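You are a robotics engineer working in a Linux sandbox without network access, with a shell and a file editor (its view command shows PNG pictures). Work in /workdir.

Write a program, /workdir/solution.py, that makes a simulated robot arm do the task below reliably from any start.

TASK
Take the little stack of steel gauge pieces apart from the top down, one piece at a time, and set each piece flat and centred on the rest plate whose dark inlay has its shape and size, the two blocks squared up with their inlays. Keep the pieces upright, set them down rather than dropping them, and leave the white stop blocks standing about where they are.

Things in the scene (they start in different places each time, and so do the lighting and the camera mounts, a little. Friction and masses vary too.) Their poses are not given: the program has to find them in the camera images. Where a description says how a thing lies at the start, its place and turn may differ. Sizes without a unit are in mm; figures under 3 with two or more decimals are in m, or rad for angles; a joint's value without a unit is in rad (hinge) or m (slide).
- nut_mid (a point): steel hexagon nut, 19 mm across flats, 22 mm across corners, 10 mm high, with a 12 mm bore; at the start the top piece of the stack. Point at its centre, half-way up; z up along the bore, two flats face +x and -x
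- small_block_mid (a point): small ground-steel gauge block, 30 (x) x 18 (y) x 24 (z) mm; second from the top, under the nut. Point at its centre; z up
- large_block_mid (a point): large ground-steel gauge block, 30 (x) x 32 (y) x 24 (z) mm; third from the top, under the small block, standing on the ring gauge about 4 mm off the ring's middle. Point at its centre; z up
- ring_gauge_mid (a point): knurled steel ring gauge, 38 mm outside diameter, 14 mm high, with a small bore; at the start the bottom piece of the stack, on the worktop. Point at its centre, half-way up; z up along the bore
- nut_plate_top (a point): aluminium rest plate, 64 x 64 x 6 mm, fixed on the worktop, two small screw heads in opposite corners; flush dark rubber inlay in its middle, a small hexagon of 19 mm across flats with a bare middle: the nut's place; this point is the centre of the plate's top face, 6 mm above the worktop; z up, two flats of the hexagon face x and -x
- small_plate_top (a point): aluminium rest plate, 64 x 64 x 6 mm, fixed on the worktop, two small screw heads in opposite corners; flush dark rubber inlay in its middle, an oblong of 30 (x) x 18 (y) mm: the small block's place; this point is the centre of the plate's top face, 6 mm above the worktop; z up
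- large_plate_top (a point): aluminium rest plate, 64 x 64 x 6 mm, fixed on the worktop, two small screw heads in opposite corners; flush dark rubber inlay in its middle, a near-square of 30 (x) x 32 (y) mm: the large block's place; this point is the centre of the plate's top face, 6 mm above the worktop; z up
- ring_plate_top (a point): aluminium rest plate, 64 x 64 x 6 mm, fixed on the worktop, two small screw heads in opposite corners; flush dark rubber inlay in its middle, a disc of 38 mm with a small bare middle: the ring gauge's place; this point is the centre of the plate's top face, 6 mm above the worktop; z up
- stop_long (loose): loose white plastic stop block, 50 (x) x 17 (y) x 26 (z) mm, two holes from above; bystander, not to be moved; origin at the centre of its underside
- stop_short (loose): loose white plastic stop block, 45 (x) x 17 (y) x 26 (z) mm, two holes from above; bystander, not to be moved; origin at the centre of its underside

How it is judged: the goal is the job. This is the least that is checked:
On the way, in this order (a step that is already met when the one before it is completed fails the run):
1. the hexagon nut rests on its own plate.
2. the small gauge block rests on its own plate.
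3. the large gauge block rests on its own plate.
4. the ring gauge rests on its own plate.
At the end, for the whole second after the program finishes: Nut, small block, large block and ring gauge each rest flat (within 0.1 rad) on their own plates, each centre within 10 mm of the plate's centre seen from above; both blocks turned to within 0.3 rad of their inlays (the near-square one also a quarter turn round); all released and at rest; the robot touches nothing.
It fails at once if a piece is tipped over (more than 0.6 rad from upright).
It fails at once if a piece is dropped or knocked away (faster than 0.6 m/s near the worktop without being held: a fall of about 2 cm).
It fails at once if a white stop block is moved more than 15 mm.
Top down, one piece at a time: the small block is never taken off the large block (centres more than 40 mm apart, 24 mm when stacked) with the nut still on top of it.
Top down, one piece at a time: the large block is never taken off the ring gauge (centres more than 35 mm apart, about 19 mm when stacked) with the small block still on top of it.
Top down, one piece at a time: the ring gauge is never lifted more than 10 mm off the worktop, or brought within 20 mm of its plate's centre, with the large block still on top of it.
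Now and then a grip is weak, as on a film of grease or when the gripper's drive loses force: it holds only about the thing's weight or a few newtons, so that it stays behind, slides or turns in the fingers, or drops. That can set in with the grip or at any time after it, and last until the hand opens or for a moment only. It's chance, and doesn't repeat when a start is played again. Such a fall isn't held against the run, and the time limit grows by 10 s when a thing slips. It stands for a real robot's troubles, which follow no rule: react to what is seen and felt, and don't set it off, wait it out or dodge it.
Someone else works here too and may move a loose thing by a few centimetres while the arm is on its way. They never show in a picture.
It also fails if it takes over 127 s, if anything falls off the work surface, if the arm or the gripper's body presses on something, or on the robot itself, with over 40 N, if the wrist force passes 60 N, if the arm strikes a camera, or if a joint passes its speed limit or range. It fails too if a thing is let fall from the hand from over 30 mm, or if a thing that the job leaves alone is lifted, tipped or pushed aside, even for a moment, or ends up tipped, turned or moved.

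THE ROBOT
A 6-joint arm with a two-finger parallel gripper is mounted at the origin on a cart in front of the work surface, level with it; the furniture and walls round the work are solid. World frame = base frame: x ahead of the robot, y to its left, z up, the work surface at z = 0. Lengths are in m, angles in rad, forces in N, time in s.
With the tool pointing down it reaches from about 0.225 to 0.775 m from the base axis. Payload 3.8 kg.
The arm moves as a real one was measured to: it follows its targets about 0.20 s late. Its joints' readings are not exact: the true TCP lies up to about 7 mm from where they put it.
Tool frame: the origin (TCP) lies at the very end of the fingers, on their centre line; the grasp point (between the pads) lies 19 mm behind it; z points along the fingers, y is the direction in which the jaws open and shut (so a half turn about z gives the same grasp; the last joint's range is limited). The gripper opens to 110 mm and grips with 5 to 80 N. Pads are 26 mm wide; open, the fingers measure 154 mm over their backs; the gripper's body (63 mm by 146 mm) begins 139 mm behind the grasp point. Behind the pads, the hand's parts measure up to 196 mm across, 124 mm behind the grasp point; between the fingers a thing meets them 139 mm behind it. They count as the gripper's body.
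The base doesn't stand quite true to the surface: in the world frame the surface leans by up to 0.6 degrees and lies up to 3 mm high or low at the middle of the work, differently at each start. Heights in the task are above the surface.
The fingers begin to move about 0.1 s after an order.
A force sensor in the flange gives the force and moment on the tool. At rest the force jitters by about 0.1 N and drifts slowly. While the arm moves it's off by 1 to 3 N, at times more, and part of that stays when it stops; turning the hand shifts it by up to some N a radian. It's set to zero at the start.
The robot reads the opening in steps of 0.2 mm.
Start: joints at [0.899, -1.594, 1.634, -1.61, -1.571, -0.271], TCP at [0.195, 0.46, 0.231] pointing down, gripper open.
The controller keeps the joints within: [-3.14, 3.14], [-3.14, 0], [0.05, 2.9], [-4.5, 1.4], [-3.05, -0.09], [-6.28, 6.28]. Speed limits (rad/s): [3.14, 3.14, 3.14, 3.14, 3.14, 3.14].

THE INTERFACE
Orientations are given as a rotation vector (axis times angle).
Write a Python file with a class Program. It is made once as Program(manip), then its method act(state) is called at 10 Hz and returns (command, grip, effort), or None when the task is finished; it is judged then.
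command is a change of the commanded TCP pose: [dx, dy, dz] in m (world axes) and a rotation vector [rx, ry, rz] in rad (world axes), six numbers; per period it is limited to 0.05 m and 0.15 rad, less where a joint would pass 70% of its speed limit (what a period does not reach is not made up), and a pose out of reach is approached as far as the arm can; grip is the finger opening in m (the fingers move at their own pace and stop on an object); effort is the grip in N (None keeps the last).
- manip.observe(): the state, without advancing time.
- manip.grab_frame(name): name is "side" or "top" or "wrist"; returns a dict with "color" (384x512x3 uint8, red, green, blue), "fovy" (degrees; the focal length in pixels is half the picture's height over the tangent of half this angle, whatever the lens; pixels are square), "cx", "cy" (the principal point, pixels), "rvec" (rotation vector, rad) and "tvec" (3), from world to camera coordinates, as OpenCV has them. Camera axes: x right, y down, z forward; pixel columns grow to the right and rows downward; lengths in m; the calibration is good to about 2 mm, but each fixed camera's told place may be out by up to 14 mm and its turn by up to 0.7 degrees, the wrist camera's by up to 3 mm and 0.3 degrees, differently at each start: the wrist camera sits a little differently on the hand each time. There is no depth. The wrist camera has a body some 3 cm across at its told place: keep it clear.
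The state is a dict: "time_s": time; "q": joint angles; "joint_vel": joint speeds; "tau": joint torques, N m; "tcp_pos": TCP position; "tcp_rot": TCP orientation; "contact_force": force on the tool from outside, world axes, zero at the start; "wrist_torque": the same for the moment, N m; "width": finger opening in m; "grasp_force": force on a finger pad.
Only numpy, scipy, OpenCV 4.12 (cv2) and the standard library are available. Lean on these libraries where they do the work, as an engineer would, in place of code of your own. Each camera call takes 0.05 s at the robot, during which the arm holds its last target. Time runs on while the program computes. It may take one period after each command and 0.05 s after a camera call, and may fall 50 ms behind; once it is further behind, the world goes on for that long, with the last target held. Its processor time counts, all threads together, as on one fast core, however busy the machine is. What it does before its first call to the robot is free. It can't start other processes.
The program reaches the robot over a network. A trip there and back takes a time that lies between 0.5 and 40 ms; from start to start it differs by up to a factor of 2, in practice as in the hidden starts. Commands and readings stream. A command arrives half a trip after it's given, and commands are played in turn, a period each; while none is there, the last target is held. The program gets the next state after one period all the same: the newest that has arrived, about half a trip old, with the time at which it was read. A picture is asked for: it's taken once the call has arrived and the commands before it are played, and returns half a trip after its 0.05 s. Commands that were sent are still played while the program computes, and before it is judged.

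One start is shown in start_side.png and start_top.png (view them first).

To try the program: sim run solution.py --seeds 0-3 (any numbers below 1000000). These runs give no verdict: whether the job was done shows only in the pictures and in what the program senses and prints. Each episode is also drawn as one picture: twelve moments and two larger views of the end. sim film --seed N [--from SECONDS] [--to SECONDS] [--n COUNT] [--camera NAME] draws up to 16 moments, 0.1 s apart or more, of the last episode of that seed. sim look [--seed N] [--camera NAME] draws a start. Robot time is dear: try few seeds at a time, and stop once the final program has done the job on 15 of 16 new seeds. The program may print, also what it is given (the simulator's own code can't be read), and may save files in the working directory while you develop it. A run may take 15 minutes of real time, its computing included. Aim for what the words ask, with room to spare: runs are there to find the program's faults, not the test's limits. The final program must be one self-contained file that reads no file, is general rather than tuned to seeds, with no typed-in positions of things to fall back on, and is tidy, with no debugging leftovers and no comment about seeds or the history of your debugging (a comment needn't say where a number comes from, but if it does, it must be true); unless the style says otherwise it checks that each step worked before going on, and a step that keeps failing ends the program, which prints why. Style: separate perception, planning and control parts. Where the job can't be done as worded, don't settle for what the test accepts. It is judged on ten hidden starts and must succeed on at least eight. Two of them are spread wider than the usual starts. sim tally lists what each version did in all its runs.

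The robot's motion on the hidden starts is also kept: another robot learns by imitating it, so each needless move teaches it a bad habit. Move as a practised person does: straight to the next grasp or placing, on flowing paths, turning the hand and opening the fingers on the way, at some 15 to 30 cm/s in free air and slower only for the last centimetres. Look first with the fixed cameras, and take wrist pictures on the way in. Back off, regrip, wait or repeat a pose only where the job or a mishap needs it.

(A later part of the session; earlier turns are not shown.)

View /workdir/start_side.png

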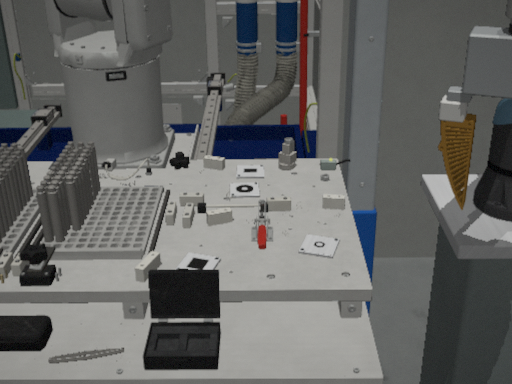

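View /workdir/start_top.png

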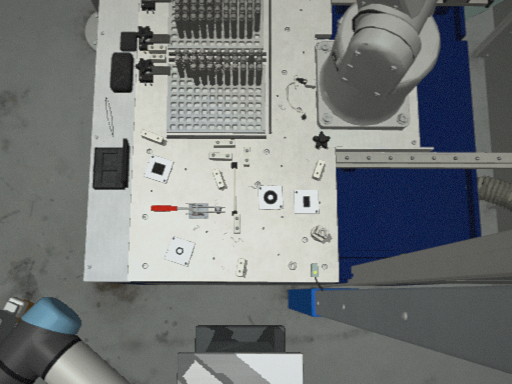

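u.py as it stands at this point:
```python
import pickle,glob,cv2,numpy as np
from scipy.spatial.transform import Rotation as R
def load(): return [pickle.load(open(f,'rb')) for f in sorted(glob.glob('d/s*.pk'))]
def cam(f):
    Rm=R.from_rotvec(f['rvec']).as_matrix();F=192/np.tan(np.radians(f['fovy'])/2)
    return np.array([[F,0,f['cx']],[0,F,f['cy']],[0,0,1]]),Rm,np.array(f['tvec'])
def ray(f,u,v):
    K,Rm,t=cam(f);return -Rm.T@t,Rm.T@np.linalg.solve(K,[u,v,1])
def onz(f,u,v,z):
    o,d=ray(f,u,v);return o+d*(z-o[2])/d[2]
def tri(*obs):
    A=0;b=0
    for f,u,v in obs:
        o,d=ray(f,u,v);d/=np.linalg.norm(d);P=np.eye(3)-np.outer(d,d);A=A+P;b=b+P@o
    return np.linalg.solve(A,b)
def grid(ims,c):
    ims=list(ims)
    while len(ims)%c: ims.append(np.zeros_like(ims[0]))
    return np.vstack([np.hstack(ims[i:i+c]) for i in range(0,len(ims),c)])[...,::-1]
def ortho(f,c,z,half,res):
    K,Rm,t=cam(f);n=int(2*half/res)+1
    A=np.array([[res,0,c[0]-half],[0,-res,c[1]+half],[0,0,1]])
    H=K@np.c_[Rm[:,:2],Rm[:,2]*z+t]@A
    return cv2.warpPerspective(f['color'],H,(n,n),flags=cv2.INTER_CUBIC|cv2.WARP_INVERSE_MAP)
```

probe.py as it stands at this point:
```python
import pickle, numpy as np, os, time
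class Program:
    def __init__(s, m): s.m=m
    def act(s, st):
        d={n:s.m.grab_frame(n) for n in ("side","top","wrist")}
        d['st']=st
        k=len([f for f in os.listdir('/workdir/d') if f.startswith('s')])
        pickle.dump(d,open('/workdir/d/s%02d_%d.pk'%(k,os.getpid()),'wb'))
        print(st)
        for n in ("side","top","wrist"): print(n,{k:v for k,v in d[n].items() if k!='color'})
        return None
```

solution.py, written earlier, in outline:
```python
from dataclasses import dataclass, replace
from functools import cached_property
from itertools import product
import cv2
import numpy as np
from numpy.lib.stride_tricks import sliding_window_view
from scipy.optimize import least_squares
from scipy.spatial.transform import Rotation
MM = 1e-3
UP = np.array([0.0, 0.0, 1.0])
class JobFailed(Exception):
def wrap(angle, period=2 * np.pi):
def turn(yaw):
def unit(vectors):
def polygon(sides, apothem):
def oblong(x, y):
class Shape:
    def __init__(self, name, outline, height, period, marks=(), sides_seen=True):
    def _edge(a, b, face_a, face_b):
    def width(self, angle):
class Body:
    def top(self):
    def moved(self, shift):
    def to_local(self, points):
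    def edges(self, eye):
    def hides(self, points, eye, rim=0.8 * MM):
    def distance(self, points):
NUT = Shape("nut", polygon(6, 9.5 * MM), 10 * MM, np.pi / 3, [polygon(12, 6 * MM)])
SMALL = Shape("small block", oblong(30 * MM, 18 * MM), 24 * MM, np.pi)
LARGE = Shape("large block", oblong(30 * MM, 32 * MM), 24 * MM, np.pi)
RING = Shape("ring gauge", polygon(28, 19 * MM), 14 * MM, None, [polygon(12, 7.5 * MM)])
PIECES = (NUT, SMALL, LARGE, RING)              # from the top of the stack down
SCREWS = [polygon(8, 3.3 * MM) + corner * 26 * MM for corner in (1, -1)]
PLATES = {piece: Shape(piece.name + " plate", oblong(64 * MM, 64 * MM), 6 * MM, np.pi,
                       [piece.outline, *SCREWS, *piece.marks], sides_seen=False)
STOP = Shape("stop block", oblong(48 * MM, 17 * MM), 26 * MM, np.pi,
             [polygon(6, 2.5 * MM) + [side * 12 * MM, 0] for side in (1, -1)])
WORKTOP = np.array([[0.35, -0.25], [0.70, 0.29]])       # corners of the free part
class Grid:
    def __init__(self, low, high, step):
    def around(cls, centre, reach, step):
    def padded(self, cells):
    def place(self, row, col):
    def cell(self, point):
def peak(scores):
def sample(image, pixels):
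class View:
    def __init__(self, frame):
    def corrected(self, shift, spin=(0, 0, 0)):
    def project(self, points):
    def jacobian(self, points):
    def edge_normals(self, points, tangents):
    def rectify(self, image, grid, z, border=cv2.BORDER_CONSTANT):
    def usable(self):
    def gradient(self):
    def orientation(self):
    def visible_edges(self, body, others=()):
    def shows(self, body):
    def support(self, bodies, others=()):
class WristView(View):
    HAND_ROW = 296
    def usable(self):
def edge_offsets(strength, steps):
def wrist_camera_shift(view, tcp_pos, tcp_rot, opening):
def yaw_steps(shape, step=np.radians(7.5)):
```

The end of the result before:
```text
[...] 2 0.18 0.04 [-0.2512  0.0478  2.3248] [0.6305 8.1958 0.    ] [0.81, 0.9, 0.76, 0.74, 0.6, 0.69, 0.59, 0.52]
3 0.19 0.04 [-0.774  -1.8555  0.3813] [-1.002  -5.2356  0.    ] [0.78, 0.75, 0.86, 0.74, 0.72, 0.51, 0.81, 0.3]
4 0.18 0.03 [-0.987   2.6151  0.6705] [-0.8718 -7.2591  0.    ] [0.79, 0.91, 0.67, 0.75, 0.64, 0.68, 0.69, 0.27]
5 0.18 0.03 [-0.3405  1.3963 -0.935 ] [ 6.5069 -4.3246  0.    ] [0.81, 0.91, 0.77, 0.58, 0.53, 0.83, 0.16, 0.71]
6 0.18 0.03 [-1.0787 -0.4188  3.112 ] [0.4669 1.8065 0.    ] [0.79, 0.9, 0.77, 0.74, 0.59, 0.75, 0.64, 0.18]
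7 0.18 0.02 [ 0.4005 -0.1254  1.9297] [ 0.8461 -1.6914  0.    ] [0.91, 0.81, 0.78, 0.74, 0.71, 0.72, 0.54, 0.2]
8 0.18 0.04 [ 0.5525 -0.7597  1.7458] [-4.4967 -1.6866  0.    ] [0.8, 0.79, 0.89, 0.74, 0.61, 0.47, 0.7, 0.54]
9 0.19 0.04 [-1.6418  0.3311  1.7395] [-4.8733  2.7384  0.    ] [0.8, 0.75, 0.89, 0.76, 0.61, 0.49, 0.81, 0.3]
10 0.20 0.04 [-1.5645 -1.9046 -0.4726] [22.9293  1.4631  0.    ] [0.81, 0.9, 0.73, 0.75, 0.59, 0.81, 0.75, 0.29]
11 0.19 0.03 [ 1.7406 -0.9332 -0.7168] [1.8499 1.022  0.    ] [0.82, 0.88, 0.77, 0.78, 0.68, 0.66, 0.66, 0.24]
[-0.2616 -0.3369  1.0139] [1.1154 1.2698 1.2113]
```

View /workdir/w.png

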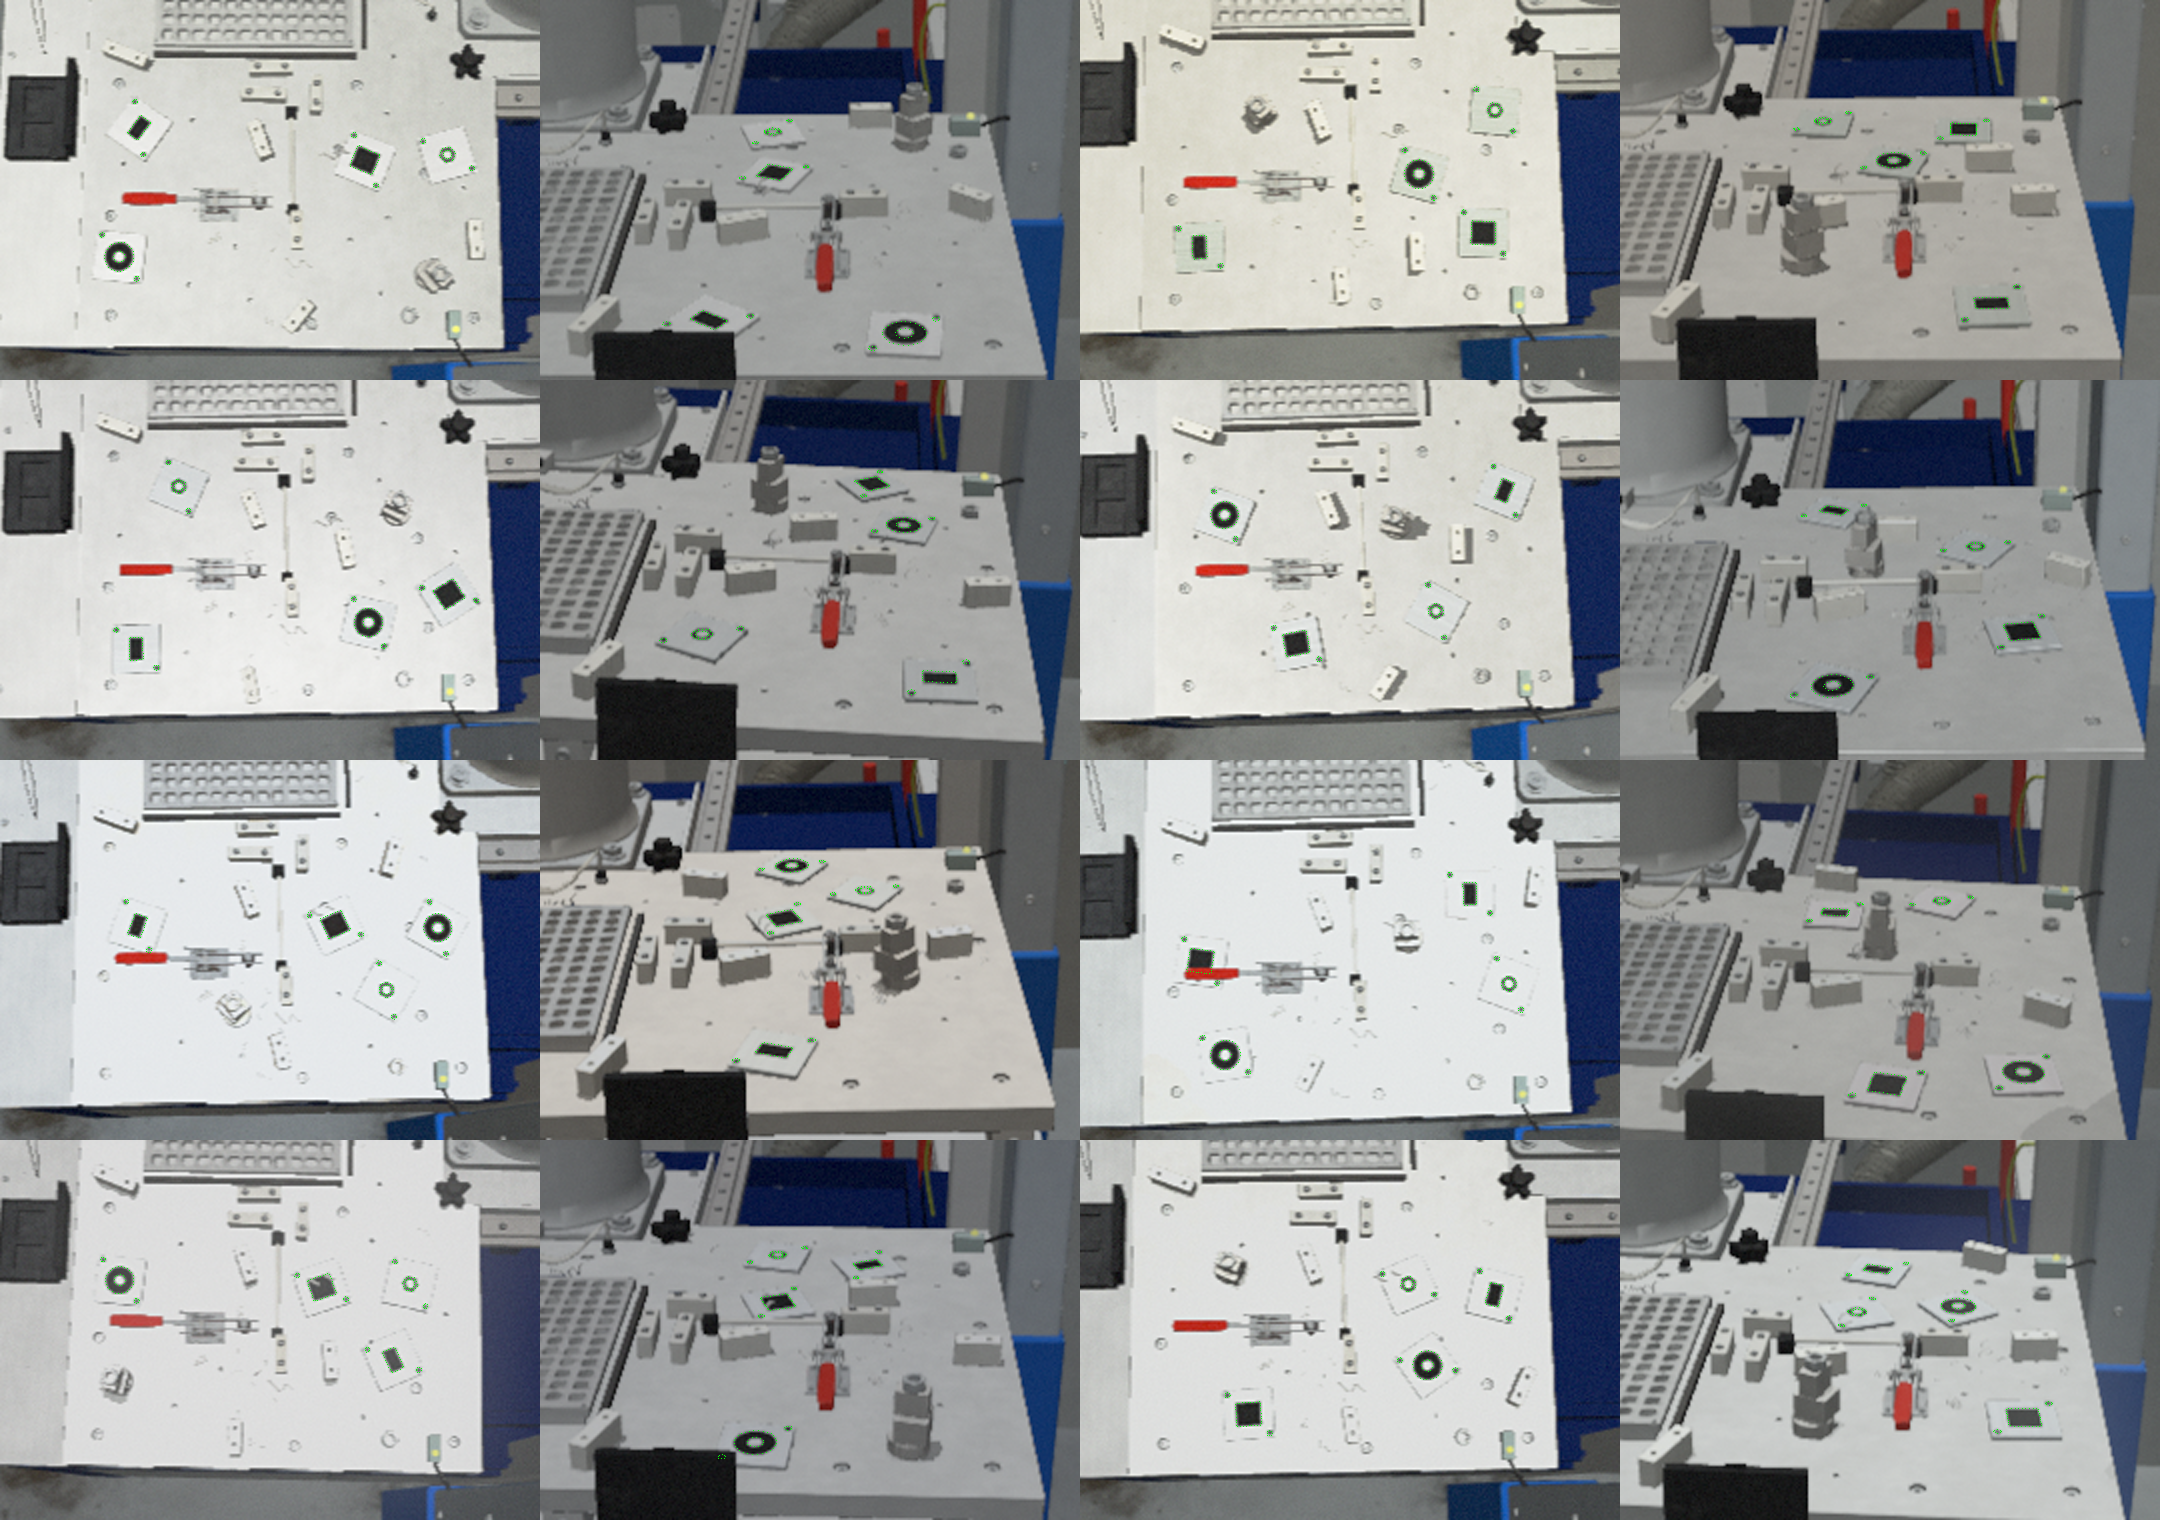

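```bash
cd /workdir; cat > t2.py <<'E'
from u import *
import solution as S,time
from solution import *
np.set_printoptions(precision=3,suppress=True,linewidth=200)
D=load();L=pickle.load(open('lab.pk','rb'));ims=[]
for k,d in enumerate(D):
    top,side=S.View(d['top']),S.View(d['side'])
    top,side,pl=S.align_fixed_cameras(top,side,S.find_plates(top))
    t=time.time()
    ev=StackEvidence(PIECES,0,Grid(*WORKTOP,2.5*MM))
    a,b=ev.measure(top),ev.measure(side);vol=[(x+y)/2 for x,y in zip(a,b)]
    sc=ev.axis_scores(vol);t=time.time()-t
    ims.append(cv2.cvtColor(np.clip(np.vstack([ev.axis_scores(a),ev.axis_scores(b),sc]).T*400,0,255).astype('u1'),cv2.COLOR_GRAY2RGB).transpose(1,0,2))
    out=[]
    for i in range(4):
        r,c=peak(sc);p=ev.grid.place(r,c);v=sc[r,c];sc[max(r-12,0):r+13,max(c-12,0):c+13]=0
        e2=StackEvidence(PIECES,0,Grid.around(p,12*MM,1.5*MM));vol2=[(x+y)/2 for x,y in zip(e2.measure(top),e2.measure(side))]
        B=e2.bodies(vol2,*peak(e2.axis_scores(vol2)))
        out.append('%s%.2f(%.2f %.2f)%s'%('*' if np.linalg.norm(p-L[k][1][:2])<.03 else ' ',v,top.support(B),side.support(B),p))
    print(k,'%.2f'%t,*out)
cv2.imwrite('w.png',grid(ims,12))
E
python3 t2.py
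```

View /workdir/w.png

```text
0 0.10  0.36(0.51 0.16)[0.443 0.235] *0.36(0.42 0.46)[ 0.42  -0.172]  0.30(0.53 0.02)[ 0.57  -0.082]  0.29(0.18 0.26)[ 0.355 -0.193]
1 0.10  0.34(0.59 0.04)[ 0.517 -0.062]  0.32(0.48 0.07)[ 0.443 -0.143] *0.30(0.38 0.26)[0.605 0.143]  0.28(0.11 0.37)[ 0.647 -0.225]
2 0.10  0.40(0.61 0.11)[ 0.443 -0.092] *0.36(0.35 0.45)[ 0.597 -0.135]  0.29(0.58 0.03)[ 0.477 -0.195]  0.27(0.08 0.35)[ 0.395 -0.24 ]
3 0.09  0.35(0.52 0.09)[0.603 0.195]  0.32(0.08 0.45)[ 0.405 -0.24 ]  0.30(0.36 0.23)[ 0.365 -0.188]  0.29(0.33 0.24)[ 0.623 -0.18 ]
4 0.09  0.37(0.54 0.13)[ 0.545 -0.2  ]  0.32(0.05 0.42)[ 0.392 -0.24 ] *0.31(0.39 0.43)[0.445 0.073]  0.30(0.15 0.34)[ 0.65 -0.24]
5 0.09  0.39(0.57 0.15)[0.405 0.182] *0.34(0.36 0.51)[ 0.555 -0.052]  0.33(0.33 0.22)[ 0.607 -0.138]  0.30(0.32 0.19)[0.532 0.218]
6 0.10 *0.38(0.39 0.49)[0.435 0.225]  0.33(0.57 0.05)[0.573 0.225]  0.29(0.27 0.19)[0.36  0.065]  0.29(0.08 0.35)[ 0.395 -0.24 ]
7 0.10  0.36(0.52 0.13)[ 0.465 -0.09 ] *0.36(0.49 0.43)[0.6  0.16]  0.29(0.38 0.15)[0.41  0.133]  0.29(0.10 0.39)[ 0.4   -0.237]
8 0.10  0.37(0.55 0.13)[ 0.535 -0.085] *0.35(0.30 0.52)[0.432 0.177]  0.32(0.48 0.09)[ 0.575 -0.198]  0.30(0.38 0.21)[ 0.45 -0.2 ]
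9 0.11  0.35(0.58 0.06)[0.435 0.2  ] *0.29(0.41 0.25)[0.647 0.185]  0.29(0.11 0.37)[ 0.662 -0.223]  0.28(0.51 0.06)[ 0.487 -0.17 ]
10 0.11  0.33(0.55 0.11)[0.617 0.143]  0.29(0.06 0.45)[ 0.402 -0.232]  0.28(0.10 0.44)[ 0.652 -0.232]  0.28(0.23 0.26)[ 0.362 -0.185]
11 0.10  0.35(0.55 0.06)[ 0.443 -0.115] *0.34(0.41 0.30)[ 0.573 -0.055]  0.31(0.09 0.42)[ 0.395 -0.228]  0.30(0.51 0.08)[0.402 0.133]
```

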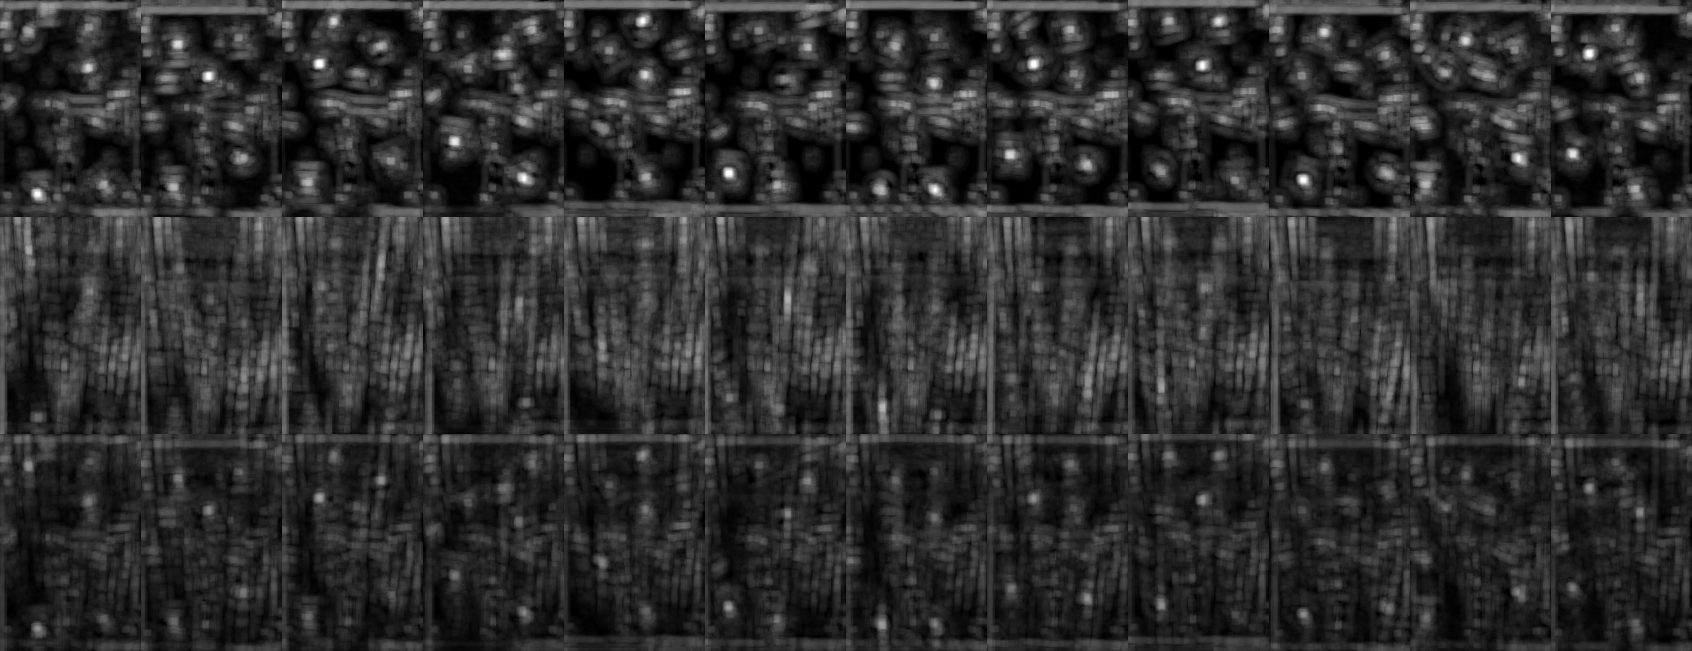

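```bash
cd /workdir; cat >> u.py <<'E'
def overlay(v,B,size=84,z=4,others=()):
    p=v.project(np.mean([b.pos+[0,0,b.shape.height/2] for b in B],0)).round();o=p-size//2
    M=np.array([[1/z,0,o[0]],[0,1/z,o[1]]]);c=cv2.warpAffine(v.rgb,M,(size*z,size*z),flags=cv2.INTER_CUBIC|cv2.WARP_INVERSE_MAP).astype('f4')
    a=size*z//3;c=(np.clip(c/max(10,np.percentile(c[a:-a,a:-a],97))*.9,0,1)*255).astype('u1')
    for b,col in zip(B,[(255,0,0),(0,220,0),(0,80,255),(255,0,255)]*3):
        P=v.visible_edges(b,(*B,*others))[0]
        for q in (v.project(P)-o)*z: cv2.circle(c,tuple(np.round(q).astype(int).tolist()),1,col,-1)
    return c
E
cat > t3.py <<'E'
from u import *
import solution as S,time
from solution import *
np.set_printoptions(precision=1,suppress=True,linewidth=200)
L=pickle.load(open('lab.pk','rb'));ims=[]
for k in (2,4,11):
    log,fr=pickle.load(open('d/p%02d.pk'%k,'rb'));st=fr[0][2]
    s=wrist_camera_shift(WristView(fr[0][1]),st['tcp_pos'],R.from_rotvec(st['tcp_rot']).as_matrix(),st['width'])
    ev=StackEvidence(PIECES,0,Grid.around(L[k][1],45*MM,1.5*MM));V=[];tot=None
    for i in range(1,10):
        t=time.process_time();v=WristView(fr[i][1]).corrected(s)
        if v.shows(Body(LARGE,L[k][1]))<.8: continue
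        vol=ev.measure(v);V.append(v);tot=vol if tot is None else [a+b for a,b in zip(tot,vol)]
        sc=ev.axis_scores(vol);m=[a/len(V) for a in tot];sm=ev.axis_scores(m);t1=time.process_time()
        B,sg=fit_edges(ev.bodies(m,*peak(sm)),V,4*MM)
        print(k,i,'%.3f %.3f'%(t1-t,time.process_time()-t1),'%.2f'%sc.max(),np.array(peak(sc)),np.array(peak(sm)),'z %.1f+-%.1f'%(B[-1].pos[2]*1e3,sg*1e3),B[0].pos[:2]*1e3,[(np.r_[B[2].to_local(b.pos)[:2]*1e3,np.degrees(wrap(b.yaw-B[2].yaw,b.shape.period or 1))].round(1).tolist()) for b in B],'%.0f'%np.degrees(B[2].yaw),'%.2f'%v.support(B))
    ims+=[overlay(v,B) for v in (V[:5]+V[-1:])]
cv2.imwrite('w.png',grid(ims,6))
E
python3 t3.py; sim run probe.py --seeds 12-35 >/dev/null
```

View /workdir/w.png

```text
2 4 0.017 0.004 0.41 [37 34] [37 34] z 2.1+-1.9 [ 598.2 -130.1] [[-1.2, 0.8, -15.9], [0.2, 1.0, -86.1], [0.0, 0.0, 0.0], [-5.4, 2.7, 17.9]] 154 0.51
2 5 0.016 0.006 0.36 [37 32] [37 33] z 2.1+-1.1 [ 597.9 -129.9] [[-0.5, -0.0, 17.5], [-0.3, 1.0, 3.8], [0.0, 0.0, 0.0], [-3.3, 0.3, -1.0]] 61 0.53
2 6 0.016 0.009 0.40 [38 33] [37 33] z 3.4+-0.8 [ 598.  -129.4] [[-0.3, 0.3, 17.9], [-0.2, 1.1, 3.1], [0.0, 0.0, 0.0], [-3.4, 0.2, -3.0]] 62 0.46
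2 7 0.015 0.012 0.37 [38 34] [37 33] z 3.5+-0.7 [ 598.1 -129.4] [[-0.3, 0.3, 18.9], [-0.5, 1.1, 2.6], [0.0, 0.0, 0.0], [-3.4, 0.2, 0.4]] 62 0.44
2 8 0.015 0.015 0.38 [37 34] [37 34] z 4.0+-0.6 [ 598.6 -129.5] [[-0.4, 0.2, 18.2], [0.0, 1.2, 1.6], [0.0, 0.0, 0.0], [-3.5, 0.3, 0.5]] 62 0.46
2 9 0.016 0.017 0.33 [37 34] [37 34] z 4.8+-0.6 [ 598.9 -129.6] [[-0.5, 0.2, 18.2], [1.1, 1.2, 1.9], [0.0, 0.0, 0.0], [-3.5, 0.3, -0.1]] 62 0.49
4 3 0.013 0.003 0.46 [30 33] [30 33] z 0.4+-1.9 [451.9  75.8] [[4.6, -3.2, -9.3], [6.6, -2.1, -68.6], [0.0, 0.0, 0.0], [10.6, 1.0, 18.9]] 105 0.54
4 4 0.013 0.006 0.44 [29 34] [29 33] z 0.3+-1.4 [451.9  76.3] [[3.7, 3.1, 1.9], [2.9, 5.2, 8.6], [0.0, 0.0, 0.0], [2.4, -1.6, -27.3]] 29 0.47
4 5 0.013 0.009 0.45 [36 35] [32 34] z 1.8+-1.0 [451.9  77.2] [[-1.5, 0.2, 18.3], [0.9, 0.2, 81.6], [0.0, 0.0, 0.0], [1.3, 4.4, -23.3]] 136 0.52
4 6 0.014 0.012 0.52 [30 33] [30 34] z 3.3+-0.8 [452.5  77.4] [[-0.8, -0.1, -17.8], [-1.4, 1.7, -8.4], [0.0, 0.0, 0.0], [-5.3, 2.1, 10.4]] 46 0.60
4 7 0.013 0.015 0.48 [32 34] [31 35] z 2.9+-0.6 [452.3  77.5] [[-0.9, -0.1, -16.7], [-1.4, 1.6, -8.5], [0.0, 0.0, 0.0], [-5.3, 2.1, 12.2]] 46 0.59
4 8 0.014 0.017 0.49 [31 34] [32 34] z 1.7+-0.5 [452.1  77.4] [[-0.9, -0.2, -15.2], [-1.3, 1.5, -8.7], [0.0, 0.0, 0.0], [-5.1, 2.4, 11.8]] 46 0.56
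4 9 0.014 0.019 0.51 [31 34] [31 34] z 1.2+-0.4 [451.9  77.7] [[-0.9, -0.0, -9.3], [-1.3, 1.4, -8.8], [0.0, 0.0, 0.0], [-5.2, 2.3, 7.7]] 46 0.64
11 4 0.013 0.003 0.45 [23 33] [23 33] z 1.6+-1.9 [572.7 -65. ] [[-0.3, 0.9, 24.4], [-0.7, 2.4, 79.6], [0.0, 0.0, 0.0], [5.6, -0.3, -20.8]] 79 0.54
11 5 0.013 0.006 0.48 [22 32] [23 33] z 7.0+-1.1 [573.2 -63. ] [[6.8, -1.3, -28.4], [5.9, -0.1, 86.5], [0.0, 0.0, 0.0], [11.0, -2.7, -16.5]] 72 0.53
11 6 0.013 0.008 0.51 [23 32] [23 33] z 6.8+-0.8 [573.2 -63.3] [[-1.4, -0.3, 4.7], [-0.5, 0.5, 3.8], [0.0, 0.0, 0.0], [-3.8, -2.6, 7.9]] 154 0.59
11 7 0.014 0.011 0.51 [23 33] [23 33] z 2.3+-0.8 [572.3 -63.8] [[-0.9, -1.8, -24.5], [-1.4, -0.9, -85.1], [0.0, 0.0, 0.0], [1.8, -4.0, 7.2]] 63 0.52
11 8 0.013 0.014 0.49 [24 32] [23 33] z 5.7+-0.6 [572.9 -63.4] [[-1.7, -0.3, 5.3], [-0.7, 0.5, 4.4], [0.0, 0.0, 0.0], [-3.5, -1.4, 24.5]] 154 0.56
11 9 0.013 0.017 0.50 [24 33] [23 33] z 4.3+-0.5 [572.8 -63.6] [[-1.7, -0.3, 4.8], [-0.6, 0.5, 4.2], [0.0, 0.0, 0.0], [-3.5, -1.3, 17.4]] 154 0.58
```

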